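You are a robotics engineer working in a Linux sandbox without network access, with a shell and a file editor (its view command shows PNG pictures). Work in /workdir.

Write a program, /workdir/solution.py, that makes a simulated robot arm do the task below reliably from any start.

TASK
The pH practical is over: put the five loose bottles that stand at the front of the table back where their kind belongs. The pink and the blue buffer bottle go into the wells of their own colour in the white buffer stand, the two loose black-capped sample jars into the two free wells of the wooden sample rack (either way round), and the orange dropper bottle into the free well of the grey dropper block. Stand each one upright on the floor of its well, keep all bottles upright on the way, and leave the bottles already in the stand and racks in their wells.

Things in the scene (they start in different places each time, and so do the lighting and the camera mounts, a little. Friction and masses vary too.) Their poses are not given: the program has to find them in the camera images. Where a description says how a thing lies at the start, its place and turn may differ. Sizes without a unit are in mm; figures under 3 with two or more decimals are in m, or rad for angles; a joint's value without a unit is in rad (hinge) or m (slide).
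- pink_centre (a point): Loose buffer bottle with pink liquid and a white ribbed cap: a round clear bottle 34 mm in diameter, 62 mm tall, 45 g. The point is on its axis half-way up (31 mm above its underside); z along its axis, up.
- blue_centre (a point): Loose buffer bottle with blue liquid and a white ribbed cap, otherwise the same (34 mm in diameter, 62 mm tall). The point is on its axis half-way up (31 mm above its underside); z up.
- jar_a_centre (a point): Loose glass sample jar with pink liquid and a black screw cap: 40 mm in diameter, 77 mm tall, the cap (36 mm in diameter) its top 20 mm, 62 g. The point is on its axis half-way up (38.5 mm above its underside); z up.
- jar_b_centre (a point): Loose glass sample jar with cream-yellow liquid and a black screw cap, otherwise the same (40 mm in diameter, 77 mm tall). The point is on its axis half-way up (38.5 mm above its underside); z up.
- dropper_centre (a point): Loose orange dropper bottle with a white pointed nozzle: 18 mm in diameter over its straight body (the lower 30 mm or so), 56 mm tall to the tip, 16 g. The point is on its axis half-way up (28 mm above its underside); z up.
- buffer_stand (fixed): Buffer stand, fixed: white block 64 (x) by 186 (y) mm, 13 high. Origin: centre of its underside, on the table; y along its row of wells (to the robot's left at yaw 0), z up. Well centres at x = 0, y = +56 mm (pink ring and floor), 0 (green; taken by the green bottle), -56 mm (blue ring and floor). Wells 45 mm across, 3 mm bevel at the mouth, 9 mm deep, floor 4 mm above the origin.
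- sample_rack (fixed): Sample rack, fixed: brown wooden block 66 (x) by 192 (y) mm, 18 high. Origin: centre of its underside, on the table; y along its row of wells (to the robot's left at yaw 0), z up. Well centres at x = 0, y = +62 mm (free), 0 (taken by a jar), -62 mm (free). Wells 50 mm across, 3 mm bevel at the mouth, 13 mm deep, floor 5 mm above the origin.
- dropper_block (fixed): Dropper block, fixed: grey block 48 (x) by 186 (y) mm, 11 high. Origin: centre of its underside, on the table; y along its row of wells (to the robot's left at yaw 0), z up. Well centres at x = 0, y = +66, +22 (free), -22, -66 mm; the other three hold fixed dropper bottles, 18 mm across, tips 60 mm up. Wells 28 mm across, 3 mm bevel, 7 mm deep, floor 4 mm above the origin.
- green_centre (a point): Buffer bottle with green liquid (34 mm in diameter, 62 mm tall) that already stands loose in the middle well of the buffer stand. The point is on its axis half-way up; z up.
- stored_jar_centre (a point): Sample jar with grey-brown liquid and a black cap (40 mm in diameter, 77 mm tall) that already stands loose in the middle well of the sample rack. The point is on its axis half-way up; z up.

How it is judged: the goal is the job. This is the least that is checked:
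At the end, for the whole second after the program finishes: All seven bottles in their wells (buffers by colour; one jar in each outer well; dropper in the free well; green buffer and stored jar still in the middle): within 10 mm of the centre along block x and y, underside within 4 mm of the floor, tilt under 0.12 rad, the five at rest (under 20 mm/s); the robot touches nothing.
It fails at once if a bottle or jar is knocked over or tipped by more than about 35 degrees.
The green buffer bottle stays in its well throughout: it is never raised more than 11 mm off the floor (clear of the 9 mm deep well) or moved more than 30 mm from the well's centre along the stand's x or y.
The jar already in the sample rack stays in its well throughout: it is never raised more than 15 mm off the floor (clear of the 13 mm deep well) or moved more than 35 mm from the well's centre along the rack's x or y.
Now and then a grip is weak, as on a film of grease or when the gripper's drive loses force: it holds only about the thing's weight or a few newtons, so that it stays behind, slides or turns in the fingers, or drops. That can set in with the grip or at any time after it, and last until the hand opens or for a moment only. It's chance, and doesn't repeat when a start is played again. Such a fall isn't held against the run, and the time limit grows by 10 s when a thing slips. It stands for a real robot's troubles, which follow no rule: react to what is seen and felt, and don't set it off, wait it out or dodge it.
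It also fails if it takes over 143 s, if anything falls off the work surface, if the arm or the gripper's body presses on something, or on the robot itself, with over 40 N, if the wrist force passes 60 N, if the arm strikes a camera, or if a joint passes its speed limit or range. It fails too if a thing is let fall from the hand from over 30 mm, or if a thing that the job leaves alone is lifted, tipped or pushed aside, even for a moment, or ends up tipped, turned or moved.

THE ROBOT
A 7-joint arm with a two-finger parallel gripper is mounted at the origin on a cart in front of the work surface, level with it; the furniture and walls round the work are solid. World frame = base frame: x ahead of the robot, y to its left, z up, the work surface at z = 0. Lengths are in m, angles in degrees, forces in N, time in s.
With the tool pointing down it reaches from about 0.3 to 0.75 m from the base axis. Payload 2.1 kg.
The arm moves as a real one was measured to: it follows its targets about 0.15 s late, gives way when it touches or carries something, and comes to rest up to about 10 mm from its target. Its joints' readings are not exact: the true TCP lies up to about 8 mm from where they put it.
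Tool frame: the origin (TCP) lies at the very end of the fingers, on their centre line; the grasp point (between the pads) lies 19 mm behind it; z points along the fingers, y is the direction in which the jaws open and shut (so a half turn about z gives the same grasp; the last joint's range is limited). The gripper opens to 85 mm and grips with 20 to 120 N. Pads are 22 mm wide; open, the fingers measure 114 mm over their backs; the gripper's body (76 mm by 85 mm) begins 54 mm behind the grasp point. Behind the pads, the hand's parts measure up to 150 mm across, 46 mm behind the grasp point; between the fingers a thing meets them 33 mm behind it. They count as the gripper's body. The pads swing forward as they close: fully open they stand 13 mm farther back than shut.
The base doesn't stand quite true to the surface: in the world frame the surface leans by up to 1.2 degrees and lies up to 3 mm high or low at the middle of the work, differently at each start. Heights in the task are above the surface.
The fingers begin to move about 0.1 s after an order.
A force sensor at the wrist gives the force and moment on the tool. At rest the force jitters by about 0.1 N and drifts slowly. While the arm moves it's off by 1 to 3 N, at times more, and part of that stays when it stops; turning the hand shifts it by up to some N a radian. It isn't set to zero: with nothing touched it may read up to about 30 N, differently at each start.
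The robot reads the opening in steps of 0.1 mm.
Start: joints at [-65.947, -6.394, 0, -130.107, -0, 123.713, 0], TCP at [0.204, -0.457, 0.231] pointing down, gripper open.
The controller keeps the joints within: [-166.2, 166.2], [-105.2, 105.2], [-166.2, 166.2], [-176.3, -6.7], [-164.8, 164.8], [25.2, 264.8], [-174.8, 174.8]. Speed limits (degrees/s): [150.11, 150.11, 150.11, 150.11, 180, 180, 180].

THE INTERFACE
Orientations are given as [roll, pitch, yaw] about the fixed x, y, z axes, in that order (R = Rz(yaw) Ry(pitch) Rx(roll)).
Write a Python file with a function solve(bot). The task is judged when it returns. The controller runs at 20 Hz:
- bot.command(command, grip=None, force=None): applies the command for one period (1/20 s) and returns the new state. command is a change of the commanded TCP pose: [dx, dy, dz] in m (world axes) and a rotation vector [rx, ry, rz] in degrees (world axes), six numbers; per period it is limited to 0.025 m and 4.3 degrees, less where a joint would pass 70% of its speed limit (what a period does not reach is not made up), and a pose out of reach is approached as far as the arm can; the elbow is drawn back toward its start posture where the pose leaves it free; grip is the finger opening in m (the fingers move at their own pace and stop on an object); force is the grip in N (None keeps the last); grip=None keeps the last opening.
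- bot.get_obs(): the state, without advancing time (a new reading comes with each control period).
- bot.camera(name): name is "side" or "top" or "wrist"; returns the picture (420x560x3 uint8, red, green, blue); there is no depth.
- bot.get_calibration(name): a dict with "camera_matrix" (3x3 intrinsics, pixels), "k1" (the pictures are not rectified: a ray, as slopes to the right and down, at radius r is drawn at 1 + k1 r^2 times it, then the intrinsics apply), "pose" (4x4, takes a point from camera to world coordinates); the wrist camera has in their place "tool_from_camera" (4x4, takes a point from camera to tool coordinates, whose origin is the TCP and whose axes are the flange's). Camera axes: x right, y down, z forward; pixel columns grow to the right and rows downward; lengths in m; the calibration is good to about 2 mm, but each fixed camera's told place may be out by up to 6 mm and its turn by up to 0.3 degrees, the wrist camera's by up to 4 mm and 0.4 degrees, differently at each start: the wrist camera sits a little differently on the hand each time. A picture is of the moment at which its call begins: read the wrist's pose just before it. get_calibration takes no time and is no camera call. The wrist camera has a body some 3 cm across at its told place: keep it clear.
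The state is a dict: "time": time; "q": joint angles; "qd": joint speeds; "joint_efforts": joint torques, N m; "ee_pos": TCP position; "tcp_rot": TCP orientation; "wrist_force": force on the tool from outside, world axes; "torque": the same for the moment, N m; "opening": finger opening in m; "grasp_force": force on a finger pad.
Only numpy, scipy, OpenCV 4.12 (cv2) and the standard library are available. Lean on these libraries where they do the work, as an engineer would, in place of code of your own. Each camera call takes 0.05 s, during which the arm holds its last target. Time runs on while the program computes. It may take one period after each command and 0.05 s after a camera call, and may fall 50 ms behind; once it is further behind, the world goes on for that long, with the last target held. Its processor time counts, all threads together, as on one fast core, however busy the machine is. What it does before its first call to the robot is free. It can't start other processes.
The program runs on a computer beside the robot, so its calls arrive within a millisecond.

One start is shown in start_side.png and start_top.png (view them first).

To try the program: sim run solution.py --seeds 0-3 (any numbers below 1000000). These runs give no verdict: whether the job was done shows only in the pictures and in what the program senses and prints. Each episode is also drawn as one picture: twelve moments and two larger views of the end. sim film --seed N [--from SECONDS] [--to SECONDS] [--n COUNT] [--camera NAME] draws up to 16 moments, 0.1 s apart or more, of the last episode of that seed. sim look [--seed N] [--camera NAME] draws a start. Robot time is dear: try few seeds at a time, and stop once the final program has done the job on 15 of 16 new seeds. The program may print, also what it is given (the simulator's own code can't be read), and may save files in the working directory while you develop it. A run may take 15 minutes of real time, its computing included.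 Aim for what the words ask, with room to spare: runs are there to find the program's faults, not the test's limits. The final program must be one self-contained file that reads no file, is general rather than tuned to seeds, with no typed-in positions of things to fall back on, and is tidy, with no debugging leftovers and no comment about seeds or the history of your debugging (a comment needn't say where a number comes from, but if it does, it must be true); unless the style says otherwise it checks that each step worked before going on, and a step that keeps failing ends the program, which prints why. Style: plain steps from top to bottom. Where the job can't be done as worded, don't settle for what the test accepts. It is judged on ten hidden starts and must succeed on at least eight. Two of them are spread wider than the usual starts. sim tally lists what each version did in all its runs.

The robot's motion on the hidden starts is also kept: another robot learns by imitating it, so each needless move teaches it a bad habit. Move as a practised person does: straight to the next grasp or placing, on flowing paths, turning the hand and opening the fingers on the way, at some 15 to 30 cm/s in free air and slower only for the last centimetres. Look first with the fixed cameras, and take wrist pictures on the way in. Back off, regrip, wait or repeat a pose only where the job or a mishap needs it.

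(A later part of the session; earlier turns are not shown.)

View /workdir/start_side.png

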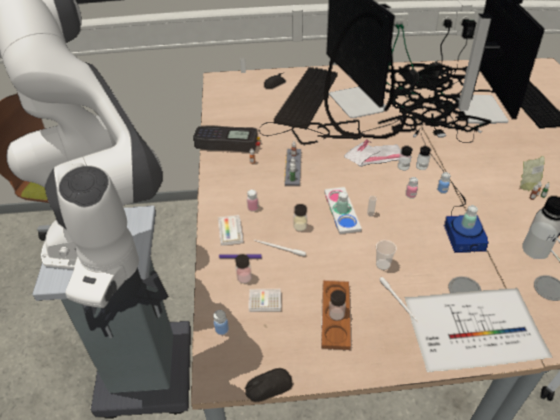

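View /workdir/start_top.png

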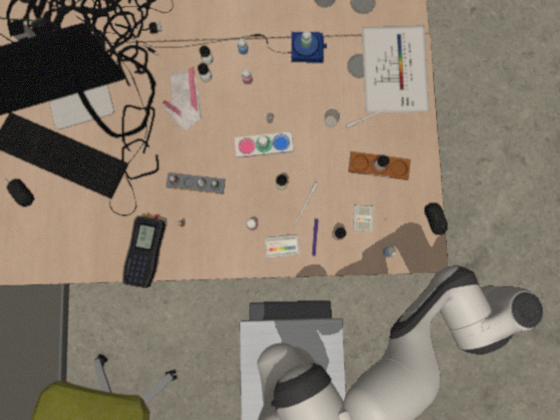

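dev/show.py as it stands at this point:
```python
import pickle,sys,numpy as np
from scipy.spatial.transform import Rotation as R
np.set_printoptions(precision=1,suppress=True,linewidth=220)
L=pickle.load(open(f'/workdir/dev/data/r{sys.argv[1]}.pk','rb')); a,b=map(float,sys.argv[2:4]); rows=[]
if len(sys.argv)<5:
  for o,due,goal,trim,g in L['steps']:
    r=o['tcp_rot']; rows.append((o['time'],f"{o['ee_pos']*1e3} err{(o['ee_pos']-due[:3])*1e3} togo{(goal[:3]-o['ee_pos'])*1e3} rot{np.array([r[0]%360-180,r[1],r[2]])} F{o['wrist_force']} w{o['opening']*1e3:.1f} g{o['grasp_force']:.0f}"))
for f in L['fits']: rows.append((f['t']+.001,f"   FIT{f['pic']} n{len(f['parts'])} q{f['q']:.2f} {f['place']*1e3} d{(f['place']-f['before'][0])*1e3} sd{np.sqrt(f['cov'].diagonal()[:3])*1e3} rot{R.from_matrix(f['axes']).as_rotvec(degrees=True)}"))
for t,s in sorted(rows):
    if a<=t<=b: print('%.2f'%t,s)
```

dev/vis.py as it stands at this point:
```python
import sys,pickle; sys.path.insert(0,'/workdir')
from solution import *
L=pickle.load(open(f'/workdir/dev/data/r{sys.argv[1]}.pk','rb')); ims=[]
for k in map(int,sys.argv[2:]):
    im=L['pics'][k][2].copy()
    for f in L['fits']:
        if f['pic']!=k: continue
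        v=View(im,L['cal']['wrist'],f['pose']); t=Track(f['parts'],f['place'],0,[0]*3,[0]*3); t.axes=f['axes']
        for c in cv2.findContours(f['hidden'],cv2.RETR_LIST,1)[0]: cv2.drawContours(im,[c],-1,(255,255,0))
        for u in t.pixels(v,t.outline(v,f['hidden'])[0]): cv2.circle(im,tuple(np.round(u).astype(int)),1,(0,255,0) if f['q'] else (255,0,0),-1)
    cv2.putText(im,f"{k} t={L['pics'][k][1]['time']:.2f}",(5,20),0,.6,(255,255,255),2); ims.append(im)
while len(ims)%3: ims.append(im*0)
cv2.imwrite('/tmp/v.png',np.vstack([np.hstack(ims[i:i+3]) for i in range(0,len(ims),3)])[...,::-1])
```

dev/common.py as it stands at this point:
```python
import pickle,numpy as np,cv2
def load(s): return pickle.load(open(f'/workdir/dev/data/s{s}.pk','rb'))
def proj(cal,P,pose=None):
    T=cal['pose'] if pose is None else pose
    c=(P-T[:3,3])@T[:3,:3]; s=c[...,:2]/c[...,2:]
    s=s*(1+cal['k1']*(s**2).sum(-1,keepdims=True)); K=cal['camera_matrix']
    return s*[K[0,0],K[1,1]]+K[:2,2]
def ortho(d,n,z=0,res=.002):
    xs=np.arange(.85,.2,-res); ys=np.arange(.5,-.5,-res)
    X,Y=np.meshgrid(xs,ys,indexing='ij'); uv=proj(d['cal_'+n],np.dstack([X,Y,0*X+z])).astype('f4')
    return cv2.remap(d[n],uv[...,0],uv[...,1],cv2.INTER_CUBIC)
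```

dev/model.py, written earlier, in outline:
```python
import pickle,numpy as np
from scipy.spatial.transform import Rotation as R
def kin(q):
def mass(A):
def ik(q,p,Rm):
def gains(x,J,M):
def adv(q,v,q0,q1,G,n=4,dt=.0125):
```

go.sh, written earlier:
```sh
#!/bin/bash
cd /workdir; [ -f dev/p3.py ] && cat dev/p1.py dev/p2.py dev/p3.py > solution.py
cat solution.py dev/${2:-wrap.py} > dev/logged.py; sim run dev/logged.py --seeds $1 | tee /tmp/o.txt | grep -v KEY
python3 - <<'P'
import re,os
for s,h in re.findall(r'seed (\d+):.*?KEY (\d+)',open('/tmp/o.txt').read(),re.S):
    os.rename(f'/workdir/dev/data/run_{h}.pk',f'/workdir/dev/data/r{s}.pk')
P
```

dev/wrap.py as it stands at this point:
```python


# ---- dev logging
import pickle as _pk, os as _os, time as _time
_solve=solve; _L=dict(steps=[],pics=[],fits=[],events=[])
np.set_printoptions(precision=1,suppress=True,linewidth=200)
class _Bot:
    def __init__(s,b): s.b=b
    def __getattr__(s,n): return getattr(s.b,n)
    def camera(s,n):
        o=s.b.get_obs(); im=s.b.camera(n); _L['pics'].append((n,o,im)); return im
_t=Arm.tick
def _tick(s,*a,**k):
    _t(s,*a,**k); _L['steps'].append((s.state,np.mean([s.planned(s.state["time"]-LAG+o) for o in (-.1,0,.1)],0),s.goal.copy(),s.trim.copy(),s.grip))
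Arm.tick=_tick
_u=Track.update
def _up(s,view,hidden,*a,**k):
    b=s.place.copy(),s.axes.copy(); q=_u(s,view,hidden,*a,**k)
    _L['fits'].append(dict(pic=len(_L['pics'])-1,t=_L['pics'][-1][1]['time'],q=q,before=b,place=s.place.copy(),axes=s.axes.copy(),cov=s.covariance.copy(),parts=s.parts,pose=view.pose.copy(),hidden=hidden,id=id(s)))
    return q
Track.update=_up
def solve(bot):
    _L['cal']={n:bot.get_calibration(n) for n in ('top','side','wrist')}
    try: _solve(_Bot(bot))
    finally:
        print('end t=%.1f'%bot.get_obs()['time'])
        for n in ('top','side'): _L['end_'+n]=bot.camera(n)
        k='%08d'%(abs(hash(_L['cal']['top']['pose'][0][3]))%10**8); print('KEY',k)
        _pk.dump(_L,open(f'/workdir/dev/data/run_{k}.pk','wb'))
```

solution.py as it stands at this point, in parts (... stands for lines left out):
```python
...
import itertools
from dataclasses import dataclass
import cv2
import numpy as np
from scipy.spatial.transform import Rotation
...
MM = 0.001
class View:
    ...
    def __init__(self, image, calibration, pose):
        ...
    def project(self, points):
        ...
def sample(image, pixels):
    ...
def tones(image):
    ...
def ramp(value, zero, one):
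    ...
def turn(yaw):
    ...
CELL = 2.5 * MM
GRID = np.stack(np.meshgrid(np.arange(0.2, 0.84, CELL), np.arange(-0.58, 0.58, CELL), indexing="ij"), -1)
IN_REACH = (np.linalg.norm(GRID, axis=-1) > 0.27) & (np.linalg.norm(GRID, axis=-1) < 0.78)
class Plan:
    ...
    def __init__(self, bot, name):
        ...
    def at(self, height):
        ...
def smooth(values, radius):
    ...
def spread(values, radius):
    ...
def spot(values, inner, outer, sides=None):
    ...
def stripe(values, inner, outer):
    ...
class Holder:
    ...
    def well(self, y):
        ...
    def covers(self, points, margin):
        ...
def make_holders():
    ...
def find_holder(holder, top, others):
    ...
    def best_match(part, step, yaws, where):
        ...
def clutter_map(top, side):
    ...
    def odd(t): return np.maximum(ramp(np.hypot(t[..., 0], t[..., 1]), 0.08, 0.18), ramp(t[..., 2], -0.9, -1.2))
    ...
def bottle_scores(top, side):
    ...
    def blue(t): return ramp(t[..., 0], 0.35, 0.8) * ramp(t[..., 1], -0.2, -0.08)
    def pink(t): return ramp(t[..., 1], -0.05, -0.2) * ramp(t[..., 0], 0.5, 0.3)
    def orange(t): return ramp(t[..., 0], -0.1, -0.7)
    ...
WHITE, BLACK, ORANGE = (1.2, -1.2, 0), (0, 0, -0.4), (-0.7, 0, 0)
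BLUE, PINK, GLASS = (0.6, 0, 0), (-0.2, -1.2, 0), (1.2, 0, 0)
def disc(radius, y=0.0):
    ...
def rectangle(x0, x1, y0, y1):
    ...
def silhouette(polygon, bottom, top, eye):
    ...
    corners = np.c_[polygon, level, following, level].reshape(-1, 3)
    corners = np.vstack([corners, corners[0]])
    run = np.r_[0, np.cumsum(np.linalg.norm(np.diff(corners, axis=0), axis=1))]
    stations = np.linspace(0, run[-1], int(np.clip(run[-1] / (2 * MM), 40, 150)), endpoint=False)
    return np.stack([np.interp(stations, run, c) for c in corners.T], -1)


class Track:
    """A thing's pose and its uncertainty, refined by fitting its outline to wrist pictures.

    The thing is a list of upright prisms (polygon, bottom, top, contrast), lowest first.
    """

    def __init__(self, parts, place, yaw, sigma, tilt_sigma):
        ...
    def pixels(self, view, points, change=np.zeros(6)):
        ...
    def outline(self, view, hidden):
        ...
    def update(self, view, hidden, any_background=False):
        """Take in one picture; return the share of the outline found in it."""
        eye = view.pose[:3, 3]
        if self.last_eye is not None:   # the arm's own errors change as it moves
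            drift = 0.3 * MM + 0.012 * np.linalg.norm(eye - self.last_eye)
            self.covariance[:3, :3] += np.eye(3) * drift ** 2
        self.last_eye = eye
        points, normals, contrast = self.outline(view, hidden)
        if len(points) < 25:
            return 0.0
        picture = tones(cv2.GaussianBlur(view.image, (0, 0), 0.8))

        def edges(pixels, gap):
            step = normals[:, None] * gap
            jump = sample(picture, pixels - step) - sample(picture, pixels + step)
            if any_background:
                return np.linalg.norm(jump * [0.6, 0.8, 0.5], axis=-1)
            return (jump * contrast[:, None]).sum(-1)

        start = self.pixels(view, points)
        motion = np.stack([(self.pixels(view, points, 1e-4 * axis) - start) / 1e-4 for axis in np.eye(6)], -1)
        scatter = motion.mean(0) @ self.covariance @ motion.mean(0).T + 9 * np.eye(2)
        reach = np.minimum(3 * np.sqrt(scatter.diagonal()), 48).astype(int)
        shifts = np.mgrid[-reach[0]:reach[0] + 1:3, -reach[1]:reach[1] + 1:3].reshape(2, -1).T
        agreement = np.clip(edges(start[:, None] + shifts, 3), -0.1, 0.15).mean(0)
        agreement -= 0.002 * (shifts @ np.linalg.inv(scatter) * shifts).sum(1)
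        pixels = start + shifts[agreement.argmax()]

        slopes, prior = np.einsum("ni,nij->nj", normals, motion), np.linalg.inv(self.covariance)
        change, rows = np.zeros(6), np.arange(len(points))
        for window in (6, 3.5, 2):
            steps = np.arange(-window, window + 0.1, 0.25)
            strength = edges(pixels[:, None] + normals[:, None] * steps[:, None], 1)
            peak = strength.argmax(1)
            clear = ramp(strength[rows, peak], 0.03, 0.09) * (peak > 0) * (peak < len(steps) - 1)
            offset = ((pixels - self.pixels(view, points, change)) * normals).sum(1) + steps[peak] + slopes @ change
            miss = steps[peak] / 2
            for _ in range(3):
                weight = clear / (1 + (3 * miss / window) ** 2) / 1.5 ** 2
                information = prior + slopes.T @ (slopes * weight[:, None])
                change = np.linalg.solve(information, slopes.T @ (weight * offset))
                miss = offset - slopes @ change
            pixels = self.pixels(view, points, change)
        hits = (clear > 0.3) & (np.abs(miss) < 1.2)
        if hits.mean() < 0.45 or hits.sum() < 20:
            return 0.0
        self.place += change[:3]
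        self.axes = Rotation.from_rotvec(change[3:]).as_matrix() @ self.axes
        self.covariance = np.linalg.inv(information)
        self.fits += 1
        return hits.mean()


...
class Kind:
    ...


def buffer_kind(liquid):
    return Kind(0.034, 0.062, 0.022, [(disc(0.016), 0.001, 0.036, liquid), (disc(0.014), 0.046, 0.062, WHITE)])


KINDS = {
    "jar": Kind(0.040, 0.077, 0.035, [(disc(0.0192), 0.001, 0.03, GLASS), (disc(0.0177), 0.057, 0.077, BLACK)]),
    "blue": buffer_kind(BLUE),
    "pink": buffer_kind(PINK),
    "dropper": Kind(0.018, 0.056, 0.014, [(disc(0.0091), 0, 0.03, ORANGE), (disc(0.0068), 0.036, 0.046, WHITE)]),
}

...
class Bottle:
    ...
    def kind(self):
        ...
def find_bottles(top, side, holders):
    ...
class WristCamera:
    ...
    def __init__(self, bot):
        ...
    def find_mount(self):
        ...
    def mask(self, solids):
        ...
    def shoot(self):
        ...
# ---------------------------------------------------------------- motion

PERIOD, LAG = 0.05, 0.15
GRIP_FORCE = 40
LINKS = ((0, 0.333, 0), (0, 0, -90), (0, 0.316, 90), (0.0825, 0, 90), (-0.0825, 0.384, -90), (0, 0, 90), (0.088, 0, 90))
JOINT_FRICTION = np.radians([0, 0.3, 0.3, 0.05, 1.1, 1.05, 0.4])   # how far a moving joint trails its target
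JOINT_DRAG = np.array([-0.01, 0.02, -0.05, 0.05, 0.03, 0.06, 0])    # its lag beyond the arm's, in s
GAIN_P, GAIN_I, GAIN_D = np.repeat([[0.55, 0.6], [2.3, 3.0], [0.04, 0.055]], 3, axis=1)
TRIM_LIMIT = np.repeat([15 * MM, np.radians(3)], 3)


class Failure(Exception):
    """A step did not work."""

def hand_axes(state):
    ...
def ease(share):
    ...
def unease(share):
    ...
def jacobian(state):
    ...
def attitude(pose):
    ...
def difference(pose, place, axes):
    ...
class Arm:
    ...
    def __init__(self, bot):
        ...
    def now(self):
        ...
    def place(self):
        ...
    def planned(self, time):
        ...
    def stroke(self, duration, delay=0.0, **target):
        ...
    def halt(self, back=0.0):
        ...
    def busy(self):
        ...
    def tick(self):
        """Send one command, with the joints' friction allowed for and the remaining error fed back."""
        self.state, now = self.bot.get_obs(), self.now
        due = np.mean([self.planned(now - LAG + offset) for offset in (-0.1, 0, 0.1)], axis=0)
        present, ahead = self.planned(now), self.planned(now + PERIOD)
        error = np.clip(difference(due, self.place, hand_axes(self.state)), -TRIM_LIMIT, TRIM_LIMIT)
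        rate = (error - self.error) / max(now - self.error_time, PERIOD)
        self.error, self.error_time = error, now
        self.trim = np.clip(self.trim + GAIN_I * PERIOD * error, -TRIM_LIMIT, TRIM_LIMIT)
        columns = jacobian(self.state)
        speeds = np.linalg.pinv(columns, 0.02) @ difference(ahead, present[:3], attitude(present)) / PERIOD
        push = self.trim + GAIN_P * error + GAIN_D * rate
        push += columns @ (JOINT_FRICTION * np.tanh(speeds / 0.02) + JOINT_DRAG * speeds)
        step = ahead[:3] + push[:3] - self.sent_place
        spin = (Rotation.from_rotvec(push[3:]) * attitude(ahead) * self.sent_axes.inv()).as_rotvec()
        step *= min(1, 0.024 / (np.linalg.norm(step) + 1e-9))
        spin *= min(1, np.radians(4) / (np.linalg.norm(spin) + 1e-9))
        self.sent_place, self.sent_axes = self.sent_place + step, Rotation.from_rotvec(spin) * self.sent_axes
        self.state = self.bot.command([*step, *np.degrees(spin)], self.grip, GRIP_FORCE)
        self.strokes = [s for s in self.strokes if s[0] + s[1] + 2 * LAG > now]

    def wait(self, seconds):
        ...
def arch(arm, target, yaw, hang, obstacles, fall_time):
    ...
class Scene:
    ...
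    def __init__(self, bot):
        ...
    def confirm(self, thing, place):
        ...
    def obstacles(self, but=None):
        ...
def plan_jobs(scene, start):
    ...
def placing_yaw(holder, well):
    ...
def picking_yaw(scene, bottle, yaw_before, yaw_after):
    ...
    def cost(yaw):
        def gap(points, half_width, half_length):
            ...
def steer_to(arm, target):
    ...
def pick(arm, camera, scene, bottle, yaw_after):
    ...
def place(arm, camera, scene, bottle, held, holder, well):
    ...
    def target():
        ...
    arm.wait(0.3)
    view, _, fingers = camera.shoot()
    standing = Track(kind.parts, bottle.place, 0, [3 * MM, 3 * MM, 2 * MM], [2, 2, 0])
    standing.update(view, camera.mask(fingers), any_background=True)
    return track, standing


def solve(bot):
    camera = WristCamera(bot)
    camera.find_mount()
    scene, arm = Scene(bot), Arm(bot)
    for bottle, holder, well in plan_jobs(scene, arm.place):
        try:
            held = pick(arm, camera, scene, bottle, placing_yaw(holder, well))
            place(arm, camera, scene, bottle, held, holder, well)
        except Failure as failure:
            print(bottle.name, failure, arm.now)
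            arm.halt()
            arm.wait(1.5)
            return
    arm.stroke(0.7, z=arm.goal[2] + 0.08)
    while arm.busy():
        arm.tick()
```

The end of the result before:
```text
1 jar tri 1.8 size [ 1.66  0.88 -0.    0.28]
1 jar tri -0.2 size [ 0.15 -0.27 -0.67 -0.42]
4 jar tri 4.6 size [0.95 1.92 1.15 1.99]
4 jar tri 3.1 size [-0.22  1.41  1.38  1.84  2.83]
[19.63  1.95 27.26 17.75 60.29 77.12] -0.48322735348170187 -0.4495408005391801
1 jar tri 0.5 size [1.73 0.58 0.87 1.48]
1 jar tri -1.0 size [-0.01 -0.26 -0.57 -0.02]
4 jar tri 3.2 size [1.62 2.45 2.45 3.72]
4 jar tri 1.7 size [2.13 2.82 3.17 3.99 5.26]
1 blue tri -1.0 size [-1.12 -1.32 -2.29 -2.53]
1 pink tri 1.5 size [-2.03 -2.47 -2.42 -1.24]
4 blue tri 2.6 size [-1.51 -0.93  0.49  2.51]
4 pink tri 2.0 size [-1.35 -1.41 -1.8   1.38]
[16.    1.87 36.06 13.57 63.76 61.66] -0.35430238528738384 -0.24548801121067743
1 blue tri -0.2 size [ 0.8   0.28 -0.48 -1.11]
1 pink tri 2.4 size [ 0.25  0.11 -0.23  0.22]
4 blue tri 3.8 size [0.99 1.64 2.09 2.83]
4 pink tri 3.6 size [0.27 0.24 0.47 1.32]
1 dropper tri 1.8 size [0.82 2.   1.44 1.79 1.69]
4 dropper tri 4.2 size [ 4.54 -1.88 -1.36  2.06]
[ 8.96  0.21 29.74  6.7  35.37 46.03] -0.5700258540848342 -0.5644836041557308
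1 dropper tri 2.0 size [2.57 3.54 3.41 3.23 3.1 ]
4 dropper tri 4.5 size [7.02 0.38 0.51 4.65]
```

```bash
cd /workdir; python3 - <<'E'
s=open('solution.py').read()
def rep(a,b):
    global s
    assert s.count(a)>=1,a
    s=s.replace(a,b)
rep("(disc(0.016), 0.001, 0.036, liquid), (disc(0.014), 0.046, 0.062, WHITE)","(disc(0.0158), 0.002, 0.036, liquid), (disc(0.0136), 0.047, 0.062, WHITE)")
rep("(disc(0.0192), 0.001, 0.03, GLASS), (disc(0.0177), 0.057, 0.077, BLACK)","(disc(0.0196), 0.002, 0.027, GLASS), (disc(0.0177), 0.059, 0.077, BLACK)")
rep("0.056, 0.014, [(disc(0.0091), 0, 0.03, ORANGE), (disc(0.0068), 0.036","0.056, 0.016, [(disc(0.009), 0, 0.03, ORANGE), (disc(0.0067), 0.0355")
rep("[[0.55, 0.6], [2.3, 3.0], [0.04, 0.055]]","[[0.15, 0.2], [2.3, 2.5], [0.0, 0.0]]")
rep("speeds / 0.02","speeds / 0.04")
open('solution.py','w').write(s)
w=open('dev/wrap.py').read()
w=w.replace("    def camera(s,n):","    def command(s,c,*a):\n        o=s.b.command(c,*a); _L.setdefault('cmd',[]).append((c,o)); return o\n    def camera(s,n):")
open('dev/wrap.py','w').write(w)
open('dev/touch.py','w').write('''
def solve(bot):
    camera = WristCamera(bot); camera.find_mount(); scene, arm = Scene(bot), Arm(bot)
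    things=sorted(scene.bottles[1:],key=lambda b:b.place[1])+sorted(scene.holders,key=lambda b:-b.place[1])
    for th in things:
        if isinstance(th,Bottle):
            tr=Track(th.kind.parts,th.place,0,[.01,.01,.005],[.7,.7,0]); off=np.array([0,0,th.kind.height]); yaw=-np.pi/2; z=.11; arm.grip=.066
            if th.name=='dropper': off=np.array([0,-.03,0])
        else:
            x,y,z=th.size; tr=Track([(rectangle(-x/2,x/2,-y/2,y/2),np.array([0,0,0,.009 if x<.05 else 0]),z,ORANGE if th.tone[0]<0 else WHITE)],th.place,th.yaw,[.008,.008,.005],[.7,.7,2])
            w=th.wells[1] if x<.05 else th.wells[0]; off=np.array([0,w,th.floor]); yaw=th.yaw-np.pi/2; z=.12; arm.grip=.0
        tg=lambda: tr.place+tr.axes@off
        arch(arm,np.r_[tg()[:2],.02],yaw,0,scene.obstacles(),1); nl=0
        while arm.busy():
            if np.linalg.norm(arm.place[:2]-tg()[:2])<.14 and arm.now>nl:
                v,_,f=camera.shoot(); nl=arm.now+.22
                if tr.update(v,camera.mask(f)): steer_to(arm,tg())
                if np.linalg.norm(arm.place[:2]-tg()[:2])<.005: break
            arm.tick()
        scene.confirm(th,tr.place)
        if isinstance(th,Holder) and th.size[0]<.05: off=np.array([0,w,th.size[2]]); arm.grip=.03
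        else: arm.grip=0
        arm.stroke(1,z=tg()[2]+.012); arm.wait(1.2); f0=arm.state['wrist_force'][2]
        while arm.state['wrist_force'][2]-f0<2: arm.stroke(.1,z=arm.goal[2]-.0008); arm.tick()
        print(th.name,'vision',tr.place[2]*1e3,'touch-vision %.1f'%((arm.place[2]-tg()[2])*1e3),arm.state['opening'])
        arm.halt(LAG)
'''+w)
E
dev/go.sh 2-3 touch.py
```

```text
seed 2: ran (31.86 s, 0.91 s of it while the program computed)
  peaks (forces smoothed over 0.04 s; joint_speed as a share of its limit): {'wrist_N': 13.71, 'joint_speed': 0.4}
  printed:
    jar vision -10.065269905500495 touch-vision 10.7 0.0
    dropper vision -3.0526340775924017 touch-vision 4.8 0.0
    pink vision 6.086290563880677 touch-vision 0.7 0.0
    blue vision 7.048846996213825 touch-vision 0.4 0.0
    dropper block vision 9.382054368210865 touch-vision 1.1 0.030058
    sample rack vision 4.995984343170101 touch-vision 2.8 -0.0
    buffer stand vision 5.48748112078119 touch-vision -2.7 -0.0
    end t=30.5
seed 3: ran (31.29 s, 0.99 s of it while the program computed)
  peaks (forces smoothed over 0.04 s; joint_speed as a share of its limit): {'wrist_N': 17.3, 'joint_speed': 0.33}
  printed:
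    dropper vision -7.07320629502933 touch-vision 5.2 -0.0
    pink vision -2.377870008989183 touch-vision 1.4 -0.0
    blue vision 2.1619362277046146 touch-vision 0.9 -0.0
    jar vision -3.630145647498997 touch-vision 5.0 -0.0
    buffer stand vision 8.547022553803052 touch-vision -1.2 -0.0
    sample rack vision 2.626850394578942 touch-vision 1.9 -0.0
    dropper block vision 0.3094293126216328 touch-vision 2.6 0.030058
    end t=29.7
seed 2 drawn, picture: /workdir/pics/film_30_2.png
seed 3 drawn, picture: /workdir/pics/film_30_3.png
2 run
```

```bash
cd /workdir/dev; python3 show.py 2 0 31 f;  python3 show.py 3 0 31 f; python3 vis.py 2 3 4 5 6 7 8 9 10 11;  python3 show.py 2 8 13 | cut -c1-120 | grep -v FIT | awk 'NR%2'
```

View /tmp/v.png

```text
0.00    FIT0 n2 q0.52 [ 2.7 -0.5 -0.2] d[ 2.7 -0.5 -0.2] sd[0.2 0.1 0.3] rot[ 0.  0. -0.]
2.51    FIT3 n2 q0.57 [ 488.7 -187.6  -13.1] d[  8.7 -10.1 -13.1] sd[1.  0.6 2.1] rot[ 0.  -0.7 -0. ]
2.81    FIT4 n2 q0.63 [ 487.1 -188.6  -12.8] d[-1.6 -1.1  0.2] sd[0.5 0.6 1.8] rot[-0.  -1.2  0. ]
3.11    FIT5 n2 q0.58 [ 484.7 -188.2  -11.2] d[-2.4  0.4  1.7] sd[0.5 0.6 1.5] rot[ 0.1 -1.2 -0. ]
3.41    FIT6 n2 q0.64 [ 484.1 -188.2  -10.3] d[-0.6 -0.   0.9] sd[0.4 0.6 1.4] rot[ 0.2 -1.3 -0. ]
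3.71    FIT7 n2 q0.61 [ 484.2 -188.   -10.1] d[0.1 0.2 0.2] sd[0.4 0.5 1.2] rot[ 0.3 -1.4 -0. ]
5.71    FIT8 n2 q0.86 [ 518.9 -104.6   -3.8] d[2.2 5.9 6.2] sd[0.5 0.2 2.1] rot[ 0.1 -0.4  0. ]
6.01    FIT9 n2 q0.85 [ 519.  -104.5   -3. ] d[0.1 0.1 0.8] sd[0.4 0.2 1.5] rot[ 0.1 -0.7  0. ]
6.31    FIT10 n2 q0.87 [ 518.7 -104.6   -3.1] d[-0.2 -0.1 -0. ] sd[0.3 0.3 1.4] rot[-0.  -0.9  0. ]
10.36    FIT11 n2 q0.00 [457.7 234.9  -6.6] d[0. 0. 0.] sd[10. 10.  5.] rot[0. 0. 0.]
10.66    FIT12 n2 q0.52 [455.2 245.3   1.4] d[-2.5 10.4  7.9] sd[0.3 0.3 2.8] rot[ 0.   0.2 -0. ]
10.96    FIT13 n2 q0.72 [455.2 244.6   5.9] d[ 0.  -0.7  4.5] sd[0.2 0.4 1.2] rot[-0.2 -0.7 -0. ]
11.26    FIT14 n2 q0.83 [454.9 244.2   5.9] d[-0.3 -0.3  0.1] sd[0.2 0.4 0.9] rot[-0.4 -1.   0. ]
11.56    FIT15 n2 q0.79 [454.9 244.2   6.1] d[-0.  -0.1  0.2] sd[0.1 0.3 0.8] rot[-0.6 -1.1  0. ]
13.76    FIT16 n2 q0.63 [420.9 306.    9.1] d[ 1.6 20.4 11.5] sd[0.2 0.3 1.2] rot[-0.1  0.  -0. ]
14.06    FIT17 n2 q0.72 [421.2 305.8   8.8] d[ 0.3 -0.1 -0.4] sd[0.2 0.2 0.8] rot[-0.3 -0.2 -0. ]
14.36    FIT18 n2 q0.69 [420.2 306.1   8. ] d[-1.   0.3 -0.8] sd[0.2 0.3 0.9] rot[-0.2 -0.4 -0. ]
14.66    FIT19 n2 q0.75 [420.  305.5   7.4] d[-0.2 -0.6 -0.6] sd[0.2 0.4 0.8] rot[-0.2 -0.5 -0. ]
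14.96    FIT20 n2 q0.75 [420.2 305.4   7. ] d[ 0.2 -0.1 -0.4] sd[0.2 0.3 0.7] rot[-0.2 -0.6 -0. ]
18.06    FIT21 n1 q0.75 [639.  319.9   9.7] d[-3.  -3.1  9.7] sd[1.2 0.3 1.9] rot[ 0.2 -0.5  7. ]
18.36    FIT22 n1 q0.90 [637.9 320.2  10.3] d[-1.1  0.3  0.6] sd[0.5 0.2 1.3] rot[ 0.4 -0.3  7.1]
18.66    FIT23 n1 q0.98 [637.6 320.4   9.5] d[-0.3  0.2 -0.8] sd[0.3 0.2 0.9] rot[ 0.4 -0.4  7.1]
18.96    FIT24 n1 q0.95 [637.5 320.4   9.4] d[-0.1  0.  -0.1] sd[0.2 0.2 0.8] rot[ 0.3 -0.4  7.1]
22.41    FIT25 n1 q0.00 [723.6  50.    1.9] d[0. 0. 0.] sd[8. 8. 5.] rot[  0.   0. -10.]
22.71    FIT26 n1 q0.95 [718.2  41.    3.4] d[-5.4 -9.   1.5] sd[1.1 0.8 1.8] rot[  0.   -0.  -10.5]
23.01    FIT27 n1 q1.00 [718.   43.6   5. ] d[-0.2  2.7  1.6] sd[0.5 0.4 1.3] rot[  0.1  -0.2 -10.2]
23.31    FIT28 n1 q1.00 [717.9  44.4   5. ] d[-0.1  0.7 -0. ] sd[0.4 0.3 1.1] rot[  0.1  -0.3 -10.1]
26.96    FIT29 n1 q0.00 [ 622.6 -211.     2.4] d[0. 0. 0.] sd[8. 8. 5.] rot[ 0.  0. 10.]
27.26    FIT30 n1 q0.96 [ 621.2 -217.7    4.6] d[-1.4 -6.8  2.2] sd[1.  0.8 1.9] rot[0.  0.  8.7]
27.56    FIT31 n1 q0.95 [ 621.7 -217.5    5.3] d[0.5 0.2 0.7] sd[0.4 0.4 1.3] rot[-0.  -0.   8.8]
27.86    FIT32 n1 q0.89 [ 621.6 -217.3    5.5] d[-0.   0.2  0.2] sd[0.3 0.3 1.1] rot[-0.  -0.1  8.8]
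0.00    FIT0 n2 q0.56 [-0.6 -0.7  1.6] d[-0.6 -0.7  1.6] sd[0.2 0.1 0.3] rot[-0. -0.  0.]
1.84    FIT3 n2 q0.84 [ 417.5 -310.6   -6. ] d[  5.  -10.6  -6. ] sd[1.6 0.3 3.8] rot[ 0.  -0.5 -0. ]
2.14    FIT4 n2 q0.91 [ 418.2 -310.4   -7.9] d[ 0.7  0.2 -1.9] sd[0.8 0.4 3. ] rot[-0.1 -0.8  0. ]
2.44    FIT5 n2 q0.88 [ 417.8 -309.8   -7.6] d[-0.4  0.6  0.2] sd[0.3 0.6 2.7] rot[-0.2 -0.9  0. ]
2.74    FIT6 n2 q0.88 [ 417.5 -309.4   -7.1] d[-0.3  0.3  0.5] sd[0.3 0.5 2.5] rot[-0.2 -0.9  0. ]
3.04    FIT7 n2 q0.88 [ 417.4 -309.4   -7.1] d[-0.   0.1  0.1] sd[0.2 0.5 2.4] rot[-0.3 -0.9  0. ]
6.29    FIT8 n2 q0.00 [424.9 -96.9  -7.1] d[0. 0. 0.] sd[10. 10.  5.] rot[0. 0. 0.]
6.59    FIT9 n2 q0.57 [428.4 -85.9  -3.1] d[ 3.4 11.   4. ] sd[0.2 0.3 1.6] rot[ 0.2 -1.2 -0. ]
6.89    FIT10 n2 q0.67 [428.3 -85.8  -2.5] d[-0.   0.1  0.6] sd[0.2 0.4 1.1] rot[-0.1 -1.4  0. ]
7.19    FIT11 n2 q0.73 [428.2 -85.8  -2.4] d[-0.1 -0.   0.1] sd[0.2 0.4 0.9] rot[-0.4 -1.4  0. ]
10.24    FIT12 n2 q0.00 [519.1 126.2  -4.7] d[0. 0. 0.] sd[10. 10.  5.] rot[0. 0. 0.]
10.54    FIT13 n2 q0.53 [525.5 140.5   0.9] d[ 6.4 14.4  5.7] sd[0.4 0.4 1.6] rot[ 0.4 -0.8  0. ]
10.84    FIT14 n2 q0.68 [525.9 140.8   2. ] d[0.5 0.2 1.1] sd[0.2 0.4 1. ] rot[-0.1 -1.4  0. ]
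11.14    FIT15 n2 q0.72 [525.9 140.8   2.2] d[ 0.  -0.   0.1] sd[0.2 0.4 0.8] rot[-0.4 -1.6  0. ]
14.04    FIT16 n2 q0.61 [406.8 304.8  -3.8] d[-2.1  8.8 -1.4] sd[0.9 0.3 2.3] rot[ 0.2 -0.4 -0. ]
14.34    FIT17 n2 q0.68 [405.7 304.6  -2.4] d[-1.1 -0.2  1.4] sd[0.4 0.3 0.8] rot[ 0.1  0.3 -0. ]
14.64    FIT18 n2 q0.64 [406.4 303.3  -3.6] d[ 0.7 -1.2 -1.2] sd[0.3 0.4 0.7] rot[ 0.2 -0.3  0. ]
17.44    FIT19 n1 q0.97 [641.7 194.5   6.2] d[-1.5  1.7  8.9] sd[1.  0.5 1.5] rot[ 0.1 -0.3  1.3]
17.74    FIT20 n1 q0.89 [640.3 195.3   7.8] d[-1.5  0.7  1.6] sd[0.6 0.3 1.3] rot[-0.1 -0.1  1.1]
18.04    FIT21 n1 q0.87 [640.3 195.7   8.5] d[0.  0.4 0.7] sd[0.4 0.3 1.1] rot[ 0.  -0.1  1.2]
18.34    FIT22 n1 q0.85 [640.1 195.7   8.5] d[-0.1  0.   0.1] sd[0.3 0.2 0.9] rot[-0.  -0.1  1.1]
22.14    FIT23 n1 q0.00 [620.1 -91.6  -0.5] d[0. 0. 0.] sd[8. 8. 5.] rot[0. 0. 4.]
22.44    FIT24 n1 q1.00 [617.4 -93.3   2.4] d[-2.7 -1.7  2.9] sd[1.3 0.9 2.1] rot[ 0.1 -0.1  3.8]
22.74    FIT25 n1 q1.00 [618.2 -92.6   2.5] d[0.8 0.7 0.1] sd[0.5 0.3 1.3] rot[ 0.1 -0.2  4. ]
23.04    FIT26 n1 q1.00 [618.4 -92.5   2.6] d[0.2 0.1 0.1] sd[0.4 0.3 1.1] rot[ 0.1 -0.3  4. ]
26.79    FIT27 n1 q0.00 [ 597.3 -344.2    0. ] d[0. 0. 0.] sd[8. 8. 5.] rot[ 0.  0. 10.]
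27.09    FIT28 n1 q0.98 [ 592.8 -348.7    0.6] d[-4.5 -4.4  0.5] sd[0.5 0.5 1.7] rot[ 0.  -0.   9.3]
27.39    FIT29 n1 q1.00 [ 592.8 -348.2    0.5] d[ 0.   0.5 -0.1] sd[0.2 0.2 1.1] rot[ 0.  -0.   9.3]
27.69    FIT30 n1 q1.00 [ 592.8 -348.     0.3] d[-0.1  0.2 -0.2] sd[0.2 0.2 0.9] rot[0.  0.  9.2]
8.01 [ 519.1 -133.9   10.2] err[0.2 0.7 2. ] togo[-0.2 -0.7 -4.4] rot[ -0.3   0.3 -90. ] F[ -0.5  -2.9 -10.3] w0.0 g0
8.11 [ 519.3 -134.5    9.9] err[0.5 0.1 3. ] togo[-0.5 -0.1 -5.8] rot[ -0.3   0.2 -90. ] F[-0.1 -2.9 -9.9] w0.0 g0
8.21 [ 519.4 -134.7    8.4] err[ 0.5 -0.1  3. ] togo[-0.5  0.1 -5.8] rot[ -0.2   0.1 -90. ] F[ -0.6  -2.9 -10.3] w0.0 g0
8.31 [ 519.3 -134.6    5.8] err[ 0.4 -0.   2. ] togo[-0.4  0.  -4.8] rot[ -0.2   0.1 -90. ] F[ -0.4  -2.6 -10.6] w0.0 g0
8.41 [ 519.2 -134.6    2.8] err[ 0.3 -0.   0.7] togo[-0.3  0.  -3.5] rot[ -0.2   0.  -89.9] F[ -0.2  -2.9 -10.5] w0.0 g0
8.51 [ 519.4 -134.7    1.9] err[ 0.6 -0.1  0.5] togo[-61.7 369.6  95.1] rot[ -0.1  -0.  -89.9] F[-1.8 -2.1 -5.5] w-0.0 g
8.61 [ 518.1 -134.8    2.1] err[-0.7 -0.2 -0.3] togo[-60.4 369.8  94.8] rot[ -0.3  -0.1 -89.9] F[-10.   -2.3   0.8] w5.7
8.71 [ 516.7 -135.3    3.6] err[-2.1 -0.7 -2.8] togo[-59.  370.3  93.3] rot[ -0.5  -0.1 -90. ] F[ -0.1  -3.  -11.1] w20.
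8.81 [ 518.9 -135.7    7.8] err[ 0.1 -1.1 -7.3] togo[-61.2 370.6  89.1] rot[ -0.1  -0.2 -89.9] F[ -0.4  -3.2 -11.5] w35.
8.91 [ 521.1 -136.5   19.1] err[ 2.3 -1.9 -9. ] togo[-63.4 371.5  77.8] rot[  0.1  -0.4 -90. ] F[ -0.9  -2.9 -11.6] w50.
9.01 [ 522.6 -137.4   38.4] err[ 3.8 -2.8 -5.5] togo[-64.9 372.4  58.5] rot[  0.1  -0.5 -90.3] F[ -1.3  -2.7 -11. ] w64.
9.11 [ 522.9 -137.7   61.7] err[ 4.1 -3.4  1.2] togo[-65.2 372.6  35.2] rot[  0.1  -0.5 -90.5] F[ -0.5  -3.6 -10.3] w66.
9.21 [ 522.  -136.2   82.6] err[ 3.5 -3.9  7. ] togo[-64.2 371.1  14.4] rot[  0.1  -0.5 -90.7] F[  0.7  -3.5 -10.5] w66.
9.31 [ 519.3 -130.9   95.1] err[ 1.6 -3.6  8. ] togo[-61.5 365.8   1.8] rot[ -0.   -0.5 -90.4] F[ 0.1 -3.8 -8.9] w66.0 g
9.41 [ 516.  -120.9   98.2] err[-0.2 -2.5  4.3] togo[-58.3 355.8  -1.2] rot[ -0.1  -0.5 -89.6] F[-0.5 -2.9 -9.5] w66.0 g
9.51 [ 514.1 -106.9   96.4] err[ 0.1 -1.3 -0.2] togo[-56.4 341.9   0.6] rot[ -0.2  -0.4 -89.1] F[ -0.8  -4.4 -10.8] w66.
9.61 [512.4 -89.9  93. ] err[ 1.  -0.6 -4. ] togo[-54.7 324.9   4. ] rot[ -0.3  -0.3 -89. ] F[ -0.2  -4.4 -11.1] w66.0 g
9.71 [509.8 -70.2  91. ] err[ 1.7 -0.4 -6. ] togo[-52.1 305.2   6. ] rot[ -0.3  -0.3 -89.1] F[  0.9  -4.6 -11. ] w66.0 g
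9.81 [506.5 -47.9  91.6] err[ 2.  -0.2 -5.3] togo[-48.8 282.8   5.3] rot[ -0.2  -0.2 -89.3] F[  0.2  -4.2 -11.7] w66.0 g
9.91 [502.4 -23.1  94.2] err[ 1.9  0.2 -2.8] togo[-44.6 258.1   2.8] rot[ -0.1  -0.2 -89.5] F[ -0.1  -4.  -10.4] w66.0 g
10.01 [497.3   3.3  96.9] err[ 1.2  0.5 -0.1] togo[-39.6 231.6   0.1] rot[  0.   -0.3 -89.6] F[-1.1 -2.5 -9.3] w66.0 g0
10.11 [491.9  30.6  98.6] err[0.2 0.7 1.7] togo[-34.1 204.3  -1.7] rot[  0.1  -0.3 -89.8] F[ -0.1  -3.7 -10.4] w66.0 g0
10.21 [486.4  58.   99.2] err[-0.7  0.5  2.2] togo[-28.7 176.9  -2.2] rot[  0.1  -0.3 -89.9] F[ -0.8  -3.4 -10.4] w66.0 
10.31 [481.1  85.3  98.9] err[-1.4  0.4  1.9] togo[-23.4 149.6  -1.9] rot[  0.   -0.2 -90. ] F[  0.2  -3.4 -11.1] w66.0 
10.46 [472.5 124.2  99. ] err[-3.4 -0.2  2.1] togo[-14.8 110.7  -2.1] rot[  0.   -0.1 -90. ] F[ -0.6  -1.3 -10.1] w66.0 
10.56 [466.9 144.4  99.1] err[-5.  -4.4  2.2] togo[-9.2 90.5 -2.2] rot[  0.   -0.  -90.1] F[ -0.1  -4.1 -11. ] w66.0 g0
10.66 [461.7 168.4  99.4] err[-6.7 -2.5  2.4] togo[-3.9 66.6 -2.4] rot[  0.1   0.2 -90.1] F[  0.1  -2.9 -11.7] w66.0 g0
10.81 [457.3 201.5  99.5] err[-6.3  2.5  2.6] togo[-2.  43.8 -2.6] rot[  0.3   0.5 -90.1] F[ -0.8  -2.2 -10.4] w66.0 g0
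10.91 [457.3 215.6  98.8] err[-3.7  0.9  1.8] togo[-1.9 29.6 -1.8] rot[  0.4   0.6 -90.1] F[-0.4 -3.3 -9.9] w66.0 g0
11.06 [457.  236.4  96.9] err[-0.5  2.5 -0.1] togo[-2.6  8.3  0.1] rot[  0.6   0.6 -90.1] F[ -0.6  -2.2 -10. ] w66.0 g0
11.16 [456.2 245.9  95.8] err[ 0.2  4.4 -1.1] togo[-1.8 -1.1  1.1] rot[  0.6   0.7 -90.2] F[ -0.6  -1.8 -10.7] w66.0 g0
11.26 [456.9 249.2  96.5] err[ 1.7  4.5 -0.4] togo[-2.5 -4.4  0.4] rot[  0.7   0.9 -90.3] F[ -0.8  -2.4 -10.2] w66.0 g0
11.41 [459.1 246.4  96.9] err[ 4.4  1.5 -0. ] togo[-5.2 -1.7  0. ] rot[  0.7   0.8 -90.7] F[ -0.1  -3.2 -10.1] w66.0 g0
11.51 [458.4 244.8  96.4] err[ 4.1  0.  -0.6] togo[-4.6 -0.1  0.6] rot[  0.5   0.6 -90.8] F[ -0.3  -3.1 -10.5] w66.0 g0
11.66 [456.3 245.7  95.7] err[ 2.2  0.9 -1.2] togo[ -2.5  -1.  -15.7] rot[  0.3   0.4 -90.5] F[ -0.4  -2.7 -10.7] w66.0 
11.76 [455.5 246.4  95.5] err[ 1.6  1.6 -1.3] togo[ -1.7  -1.7 -15.5] rot[  0.3   0.3 -90.4] F[ -0.2  -2.6 -10.5] w60.1 
11.86 [455.6 246.2  95.4] err[ 1.7  1.4 -0.9] togo[ -1.7  -1.4 -15.3] rot[  0.3   0.2 -90.4] F[ -0.2  -3.  -10.5] w45.4 
11.96 [455.9 245.4  95.2] err[2.1 0.7 0.1] togo[ -2.1  -0.7 -15.1] rot[  0.3   0.1 -90.5] F[ -0.3  -2.9 -10.3] w30.3 g0
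12.06 [455.9 244.9  94.8] err[2.1 0.2 1.5] togo[ -2.1  -0.2 -14.7] rot[  0.3   0.1 -90.5] F[ -0.2  -2.9 -10.4] w15.2 g0
12.16 [455.1 244.7  93.1] err[ 1.3 -0.   2.1] togo[ -1.3   0.  -13. ] rot[  0.1  -0.1 -90.4] F[ -0.2  -2.6 -10.4] w0.8 g
12.26 [453.7 244.3  90. ] err[-0.1 -0.4  1.5] togo[  0.1   0.4 -10. ] rot[ -0.2  -0.2 -90.4] F[ -0.   -3.1 -10.4] w0.0 g
12.36 [452.2 243.6  86.6] err[-1.6 -1.1  0.6] togo[ 1.6  1.1 -6.5] rot[ -0.5  -0.4 -90.4] F[ -0.4  -2.6 -10.5] w0.0 g0
12.46 [451.  242.9  83.7] err[-2.8 -1.8 -0.1] togo[ 2.8  1.8 -3.6] rot[ -0.8  -0.6 -90.4] F[ -0.1  -3.2 -10.5] w0.0 g0
12.56 [450.8 242.5  82. ] err[-3.1 -2.3  0.1] togo[ 3.1  2.3 -1.9] rot[ -0.9  -0.6 -90.4] F[ -0.3  -3.  -10.6] w0.0 g0
12.66 [450.9 242.4  81.4] err[-2.9 -2.3  0.6] togo[ 2.9  2.3 -1.3] rot[ -0.8  -0.7 -90.4] F[ -0.3  -3.  -10.4] w0.0 g0
12.76 [450.9 242.2  81.3] err[-3.  -2.5  1.1] togo[ 3.   2.5 -1.2] rot[ -0.8  -0.7 -90.3] F[ -0.4  -3.  -10.3] w0.0 g0
12.86 [451.4 242.4  81.4] err[-2.4 -2.3  1.3] togo[ 2.4  2.3 -2.1] rot[ -0.7  -0.7 -90.2] F[ -0.5  -2.6 -10.3] w0.0 g0
12.96 [453.1 243.2  81.6] err[-0.8 -1.5  1.9] togo[ 0.8  1.5 -3.9] rot[ -0.4  -0.6 -90.1] F[ -0.2  -3.2 -10.1] w0.0 g0
```

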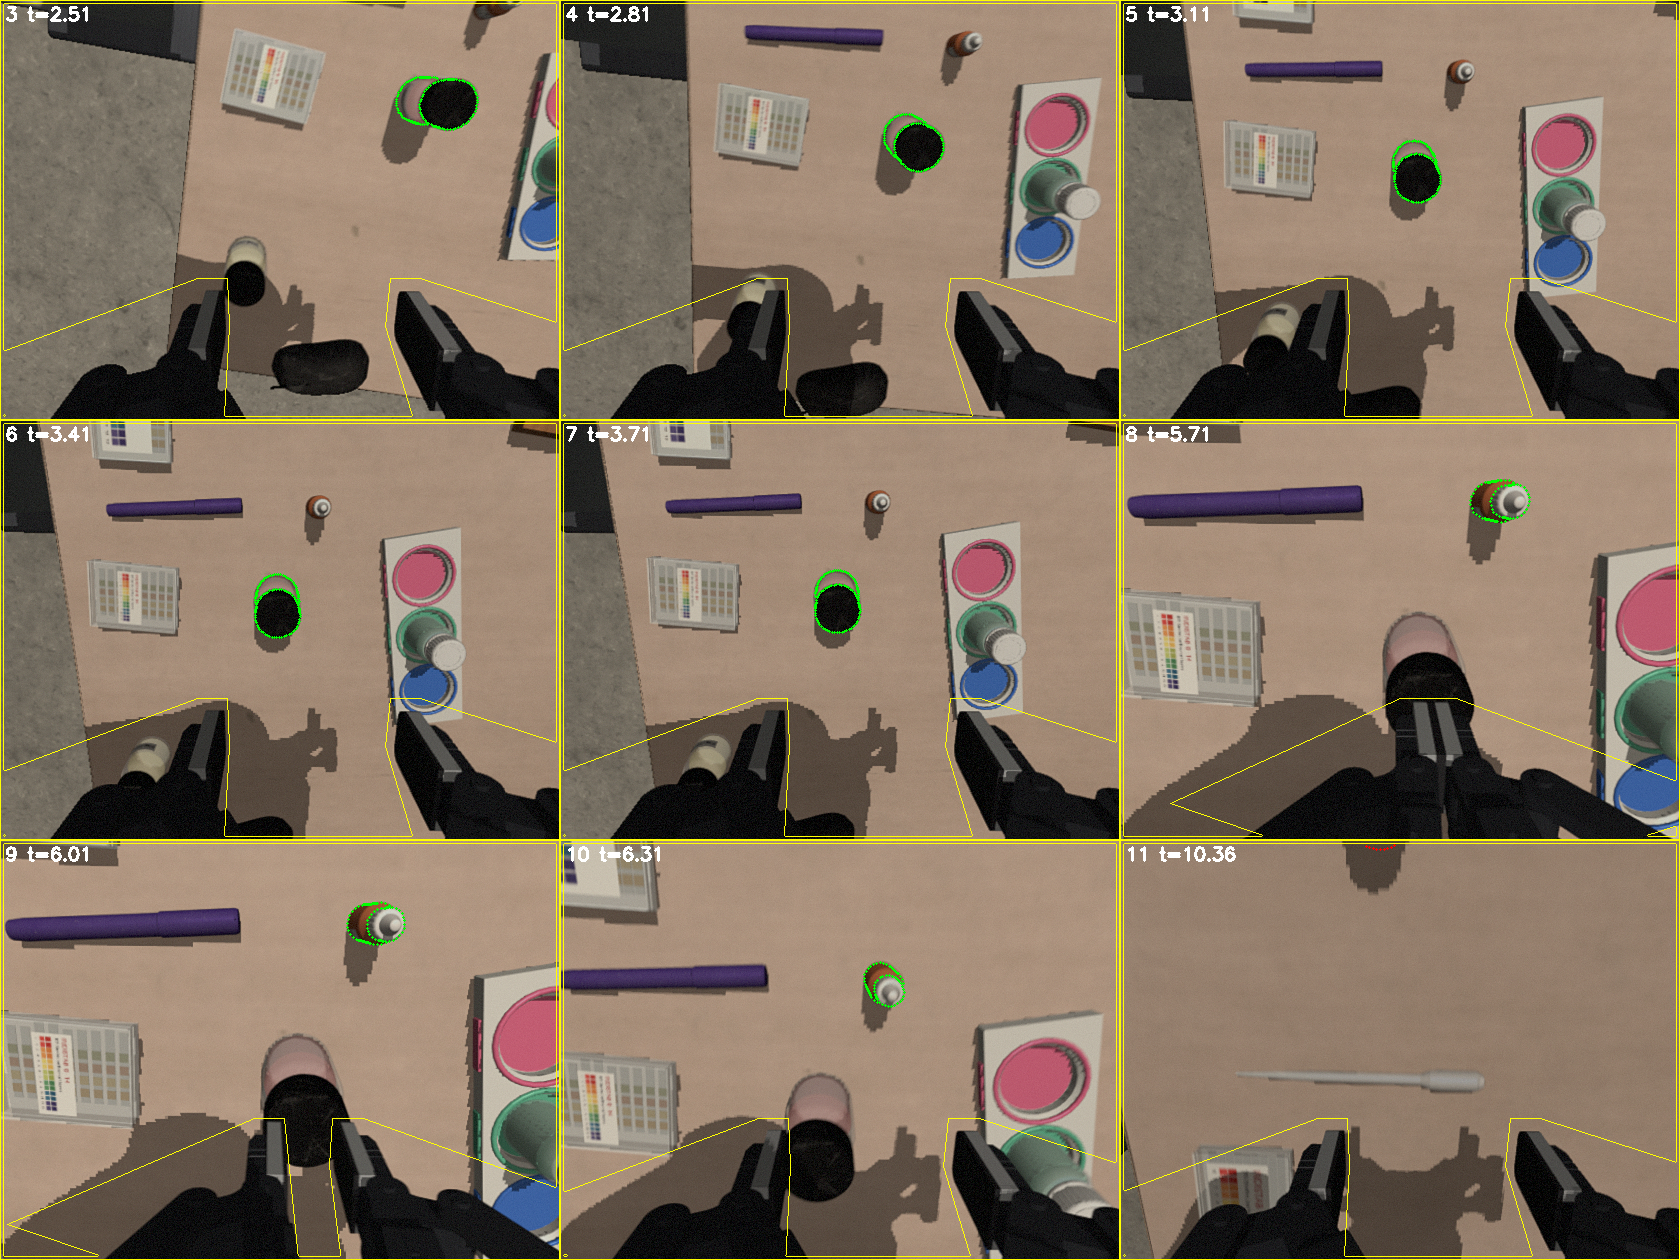

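```bash
cd /workdir; python3 - <<'E'
s=open('solution.py').read()
def rep(a,b):
    global s
    assert s.count(a)>=1,a
    s=s.replace(a,b)
rep('''            offset = ((pixels - self.pixels(view, points, change)) * normals).sum(1) + steps[peak] + slopes @ change
''','''            found = half_way(colours, pixels + normals * steps[peak, None], normals)
            offset = ((found - self.pixels(view, points, change)) * normals).sum(1) + slopes @ change
''')
rep('''        picture = tones(cv2.GaussianBlur(view.image, (0, 0), 0.8))
''','''        colours = view.image.astype(np.float32)
        picture = tones(cv2.GaussianBlur(view.image, (0, 0), 0.8))
''')
rep('''class Track:''','''def half_way(colours, pixels, normals):
    """Move edge pixels along their normals to where the colour is half-way between its two sides."""
    profile = sample(colours, pixels[:, None] + normals[:, None] * np.linspace(-2.5, 2.5, 11)[:, None])
    jump = profile[:, :1] - profile[:, -1:]
    inside = ((profile - profile[:, -1:]) * jump).sum(-1) / ((jump ** 2).sum(-1) + 1)
    return pixels + normals * np.clip(5.5 * (inside.mean(1, keepdims=True) - 0.5), -1.2, 1.2)


class Track:''')
rep("(disc(0.0177), 0.059, 0.077","(disc(0.018), 0.057, 0.077")
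open('solution.py','w').write(s)
E
cd dev; cat > t6.py <<'E'
import sys,pickle; sys.path.insert(0,'/workdir')
from solution import *
from common import load
np.set_printoptions(precision=1,suppress=True,linewidth=200)
class B:
    def __init__(s,cal): s.cal=cal
    def camera(s,n): return s.im
    def get_obs(s): return s.o
    def get_calibration(s,n): return s.cal
A=[]
for s in range(24):
    d=load(s);b=B(d['cal_wrist']);b.im,b.o=d['wrist'],d['obs'];c=WristCamera(b);m=c.mount.copy()
    try: c.find_mount();A.append((m-c.mount)[:3,3]*1e3)
    except Failure: print('fail',s)
print(np.mean(A,0),np.std(A,0))
TRUE={2:[.6,1.7,6.8,7.4,10.5,7.8,2.8],3:[-1.9,-1,3.1,1.4,7.3,4.5,2.9]}
NAMES={2:'jar dropper pink blue block rack stand'.split(),3:'dropper pink blue jar stand rack block'.split()}
for s in (2,3):
    L=pickle.load(open(f'data/touch{s}.pk','rb'));b=B(L['cal']['wrist']);_,b.o,b.im=L['pics'][0];c=WristCamera(b);c.find_mount()
    for (i,g),z,n in zip(itertools.groupby(L['fits'][1:],key=lambda f:f['id']),TRUE[s],NAMES[s]):
        g=list(g);parts=KINDS[n].parts if n in KINDS else g[0]['parts'];yaw=np.arctan2(g[-1]['axes'][1,0],g[-1]['axes'][0,0])
        mk=lambda:Track(parts,g[0]['before'][0]*[1,1,0],yaw,[.01,.01,.006],[.7,.7,0 if n in KINDS else 2]);t=mk();zs=[];qs=[]
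        for f in g:
            _,b.o,b.im=L['pics'][f['pic']];v,_,fi=c.shoot();t1=mk()
            if t1.update(v,c.mask(fi)): zs.append(t1.place[2]*1e3-z)
            qs.append(t.update(v,c.mask(fi))*100)
        print(s,n,'%.1f'%(t.place[2]*1e3-z),np.array(zs),np.array(qs,int))
E
cp data/r2.pk data/touch2.pk; cp data/r3.pk data/touch3.pk; python3 t6.py
```

```bash
cd /workdir/dev; cat > fit3.py <<'E'
from model import *
from scipy.optimize import least_squares
import sys
np.set_printoptions(precision=3,suppress=True,linewidth=200)
def step(q,v,a0,a,b,G,d):
    # target ramps from a to b over the period, seen d (share of a period) late
    K,D,f,M,e=G;dt=.0125
    for i in range(4):
        s=(i+1)/4-d; u=a+(b-a)*s if s>0 else a+(a-a0)*s
        v=np.linalg.solve(M+dt*(D+np.diag(f/np.sqrt(v*v+e*e)))+dt*dt*K*.5,M@v+dt*K@(u-q)); q=q+dt*v
    return q,v
def seq(s,n):
    L=pickle.load(open(f'data/{s}.pk','rb'));o=L['pics'][0][1];p=o['ee_pos'].copy();Rm=R.from_euler('xyz',o['tcp_rot'],degrees=True);S=[];qc=Q0;t=L['cmd'][0][1]['time']-.05
    for c,o in L['cmd'][:n]:
        p=p+c[:3];Rm=R.from_rotvec(c[3:],degrees=True)*Rm;qm=np.radians(o['q']);qn=ik(qc,p,Rm.as_matrix());_,_,J,A=kin(qm)
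        N=np.eye(7)-np.linalg.pinv(J)@J;qn=ik(qn+N@(qm-qn)*.5,p,Rm.as_matrix()) if 0 else qn
        S.append((round((o['time']-t)/.05),qc,qn,J,mass(A),qm,o['wrist_force'][2]));qc=qn;t=o['time']
    return S
def ik(q,p,Rm):
    for _ in range(2):
        pp,RR,J,_=kin(q);e=np.r_[p-pp,R.from_matrix(Rm@RR.T).as_rotvec()];Ji=np.linalg.pinv(J)
        q=q+Ji@e+(np.eye(7)-Ji@J)@(Q0-q)*.003
    return q
def run(x,S):
    q=Q0.copy();v=q*0;out=[];a0=Q0;f0=np.median([s[-1] for s in S]);w=1
    for n,a,b,J,M,qm,F in S:
        G=gains(x,J,M)
        for k in range(n-1): q,v=step(q,v,a0,a,a,G,x[28]);a0=a
        q,v=step(q,v,a0,a,b,G,x[28]);a0=a;w=0 if F-f0>3 else min(w+.15,1)
        out.append(w*J@(q-qm)*[1,1,1,.2,.2,.2]*1e3)
    return np.array(out)
if __name__=='__main__':
    S=seq(sys.argv[1],520);print(np.degrees(S[-1][2]-S[-1][5]))
    X=np.r_[X0,.5]
    def res(x): return np.r_[run(x,S).ravel(),(x-X)*2]
    x=np.load('x2.npy');x[28]=.5;print(run(x,S).std(0))
    r=least_squares(res,x,max_nfev=20,loss='soft_l1',f_scale=1.5);print(np.exp(r.x[:28]),r.x[28],run(r.x,S).std(0));np.save(f'x_{sys.argv[1]}.npy',r.x)
E
sleep 3; export OMP_NUM_THREADS=1; for s in r2 r3; do python3 fit3.py $s > /tmp/$s.txt & done; wait; cat /tmp/r2.txt /tmp/r3.txt
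```

```text
fail 5
fail 11
fail 23
[ 0.7 -1.1  0.2] [1.4 1.5 1.4]
2 jar -7.4 [-10.5  -8.7  -5.    6.7   7.2] [53 69 68 74 74]
2 dropper -3.0 [-2.8 -2.4 -3.6] [83 86 88]
2 pink 1.5 [ 1.1  1.1 -0.8 -0.6] [ 0 46 76 56 58]
2 blue 2.4 [1.6 0.1 1.8] [ 0  0 50 60 55]
2 block -0.4 [ 0.7 -0.8 -1.2  0.2] [79 85 84 77]
2 rack -0.2 [-0.5 -0.  -0.5] [  0  95 100 100]
2 stand 0.1 [ 0.4 -0.3 -0.2] [ 0 95 92 88]
3 dropper -3.2 [-1.5  0.   1.   1.1  1.4] [75 78 71 75 78]
3 pink -0.9 [ 0.6 -1.4 -1.9] [ 0 56 60 64]
3 blue -0.3 [-0.1 -0.9 -0.9] [ 0 54 60 62]
3 jar -4.6 [-7.4 -1.8 -3.2] [56 67 52]
3 stand 1.4 [ 2.3 -0.   0.5  0.8] [95 76 89 97]
3 rack 0.4 [0.1 0.2 0.3] [  0 100 100 100]
3 block 0.4 [0.6 0.2 0.1] [  0 100 100 100]
```

```text
[-8.309  3.611  8.961  0.917 -5.478  3.84   3.883]
[4.273 3.803 8.296 1.74  3.413 1.953]
[21.997 30.368 29.037 24.316 26.079 24.881 25.466  8.021  7.213  9.331  6.98   9.18   6.959  7.785  0.209  1.039  0.346  0.401  0.364  0.67   0.536 28.39   2.519  1.795  1.158  1.044  0.     0.052] -2.73913154627926 [3.797 3.557 7.804 1.62  3.371 1.296]
[-8.099  1.968  9.042 -0.278 -5.537  4.094  3.259]
[4.709 3.521 8.965 2.36  3.845 2.141]
[19.85  24.978 30.466 19.108 13.002 14.951 17.518 11.146 10.16  10.925  6.375  7.473  5.324  7.925  0.165  0.81   0.517  0.885  0.137  0.622  0.309 19.406  4.961  0.205  2.251  1.25   0.002  0.084] -5.259148559074622 [3.715 2.959 6.774 2.392 3.212 1.343]
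```

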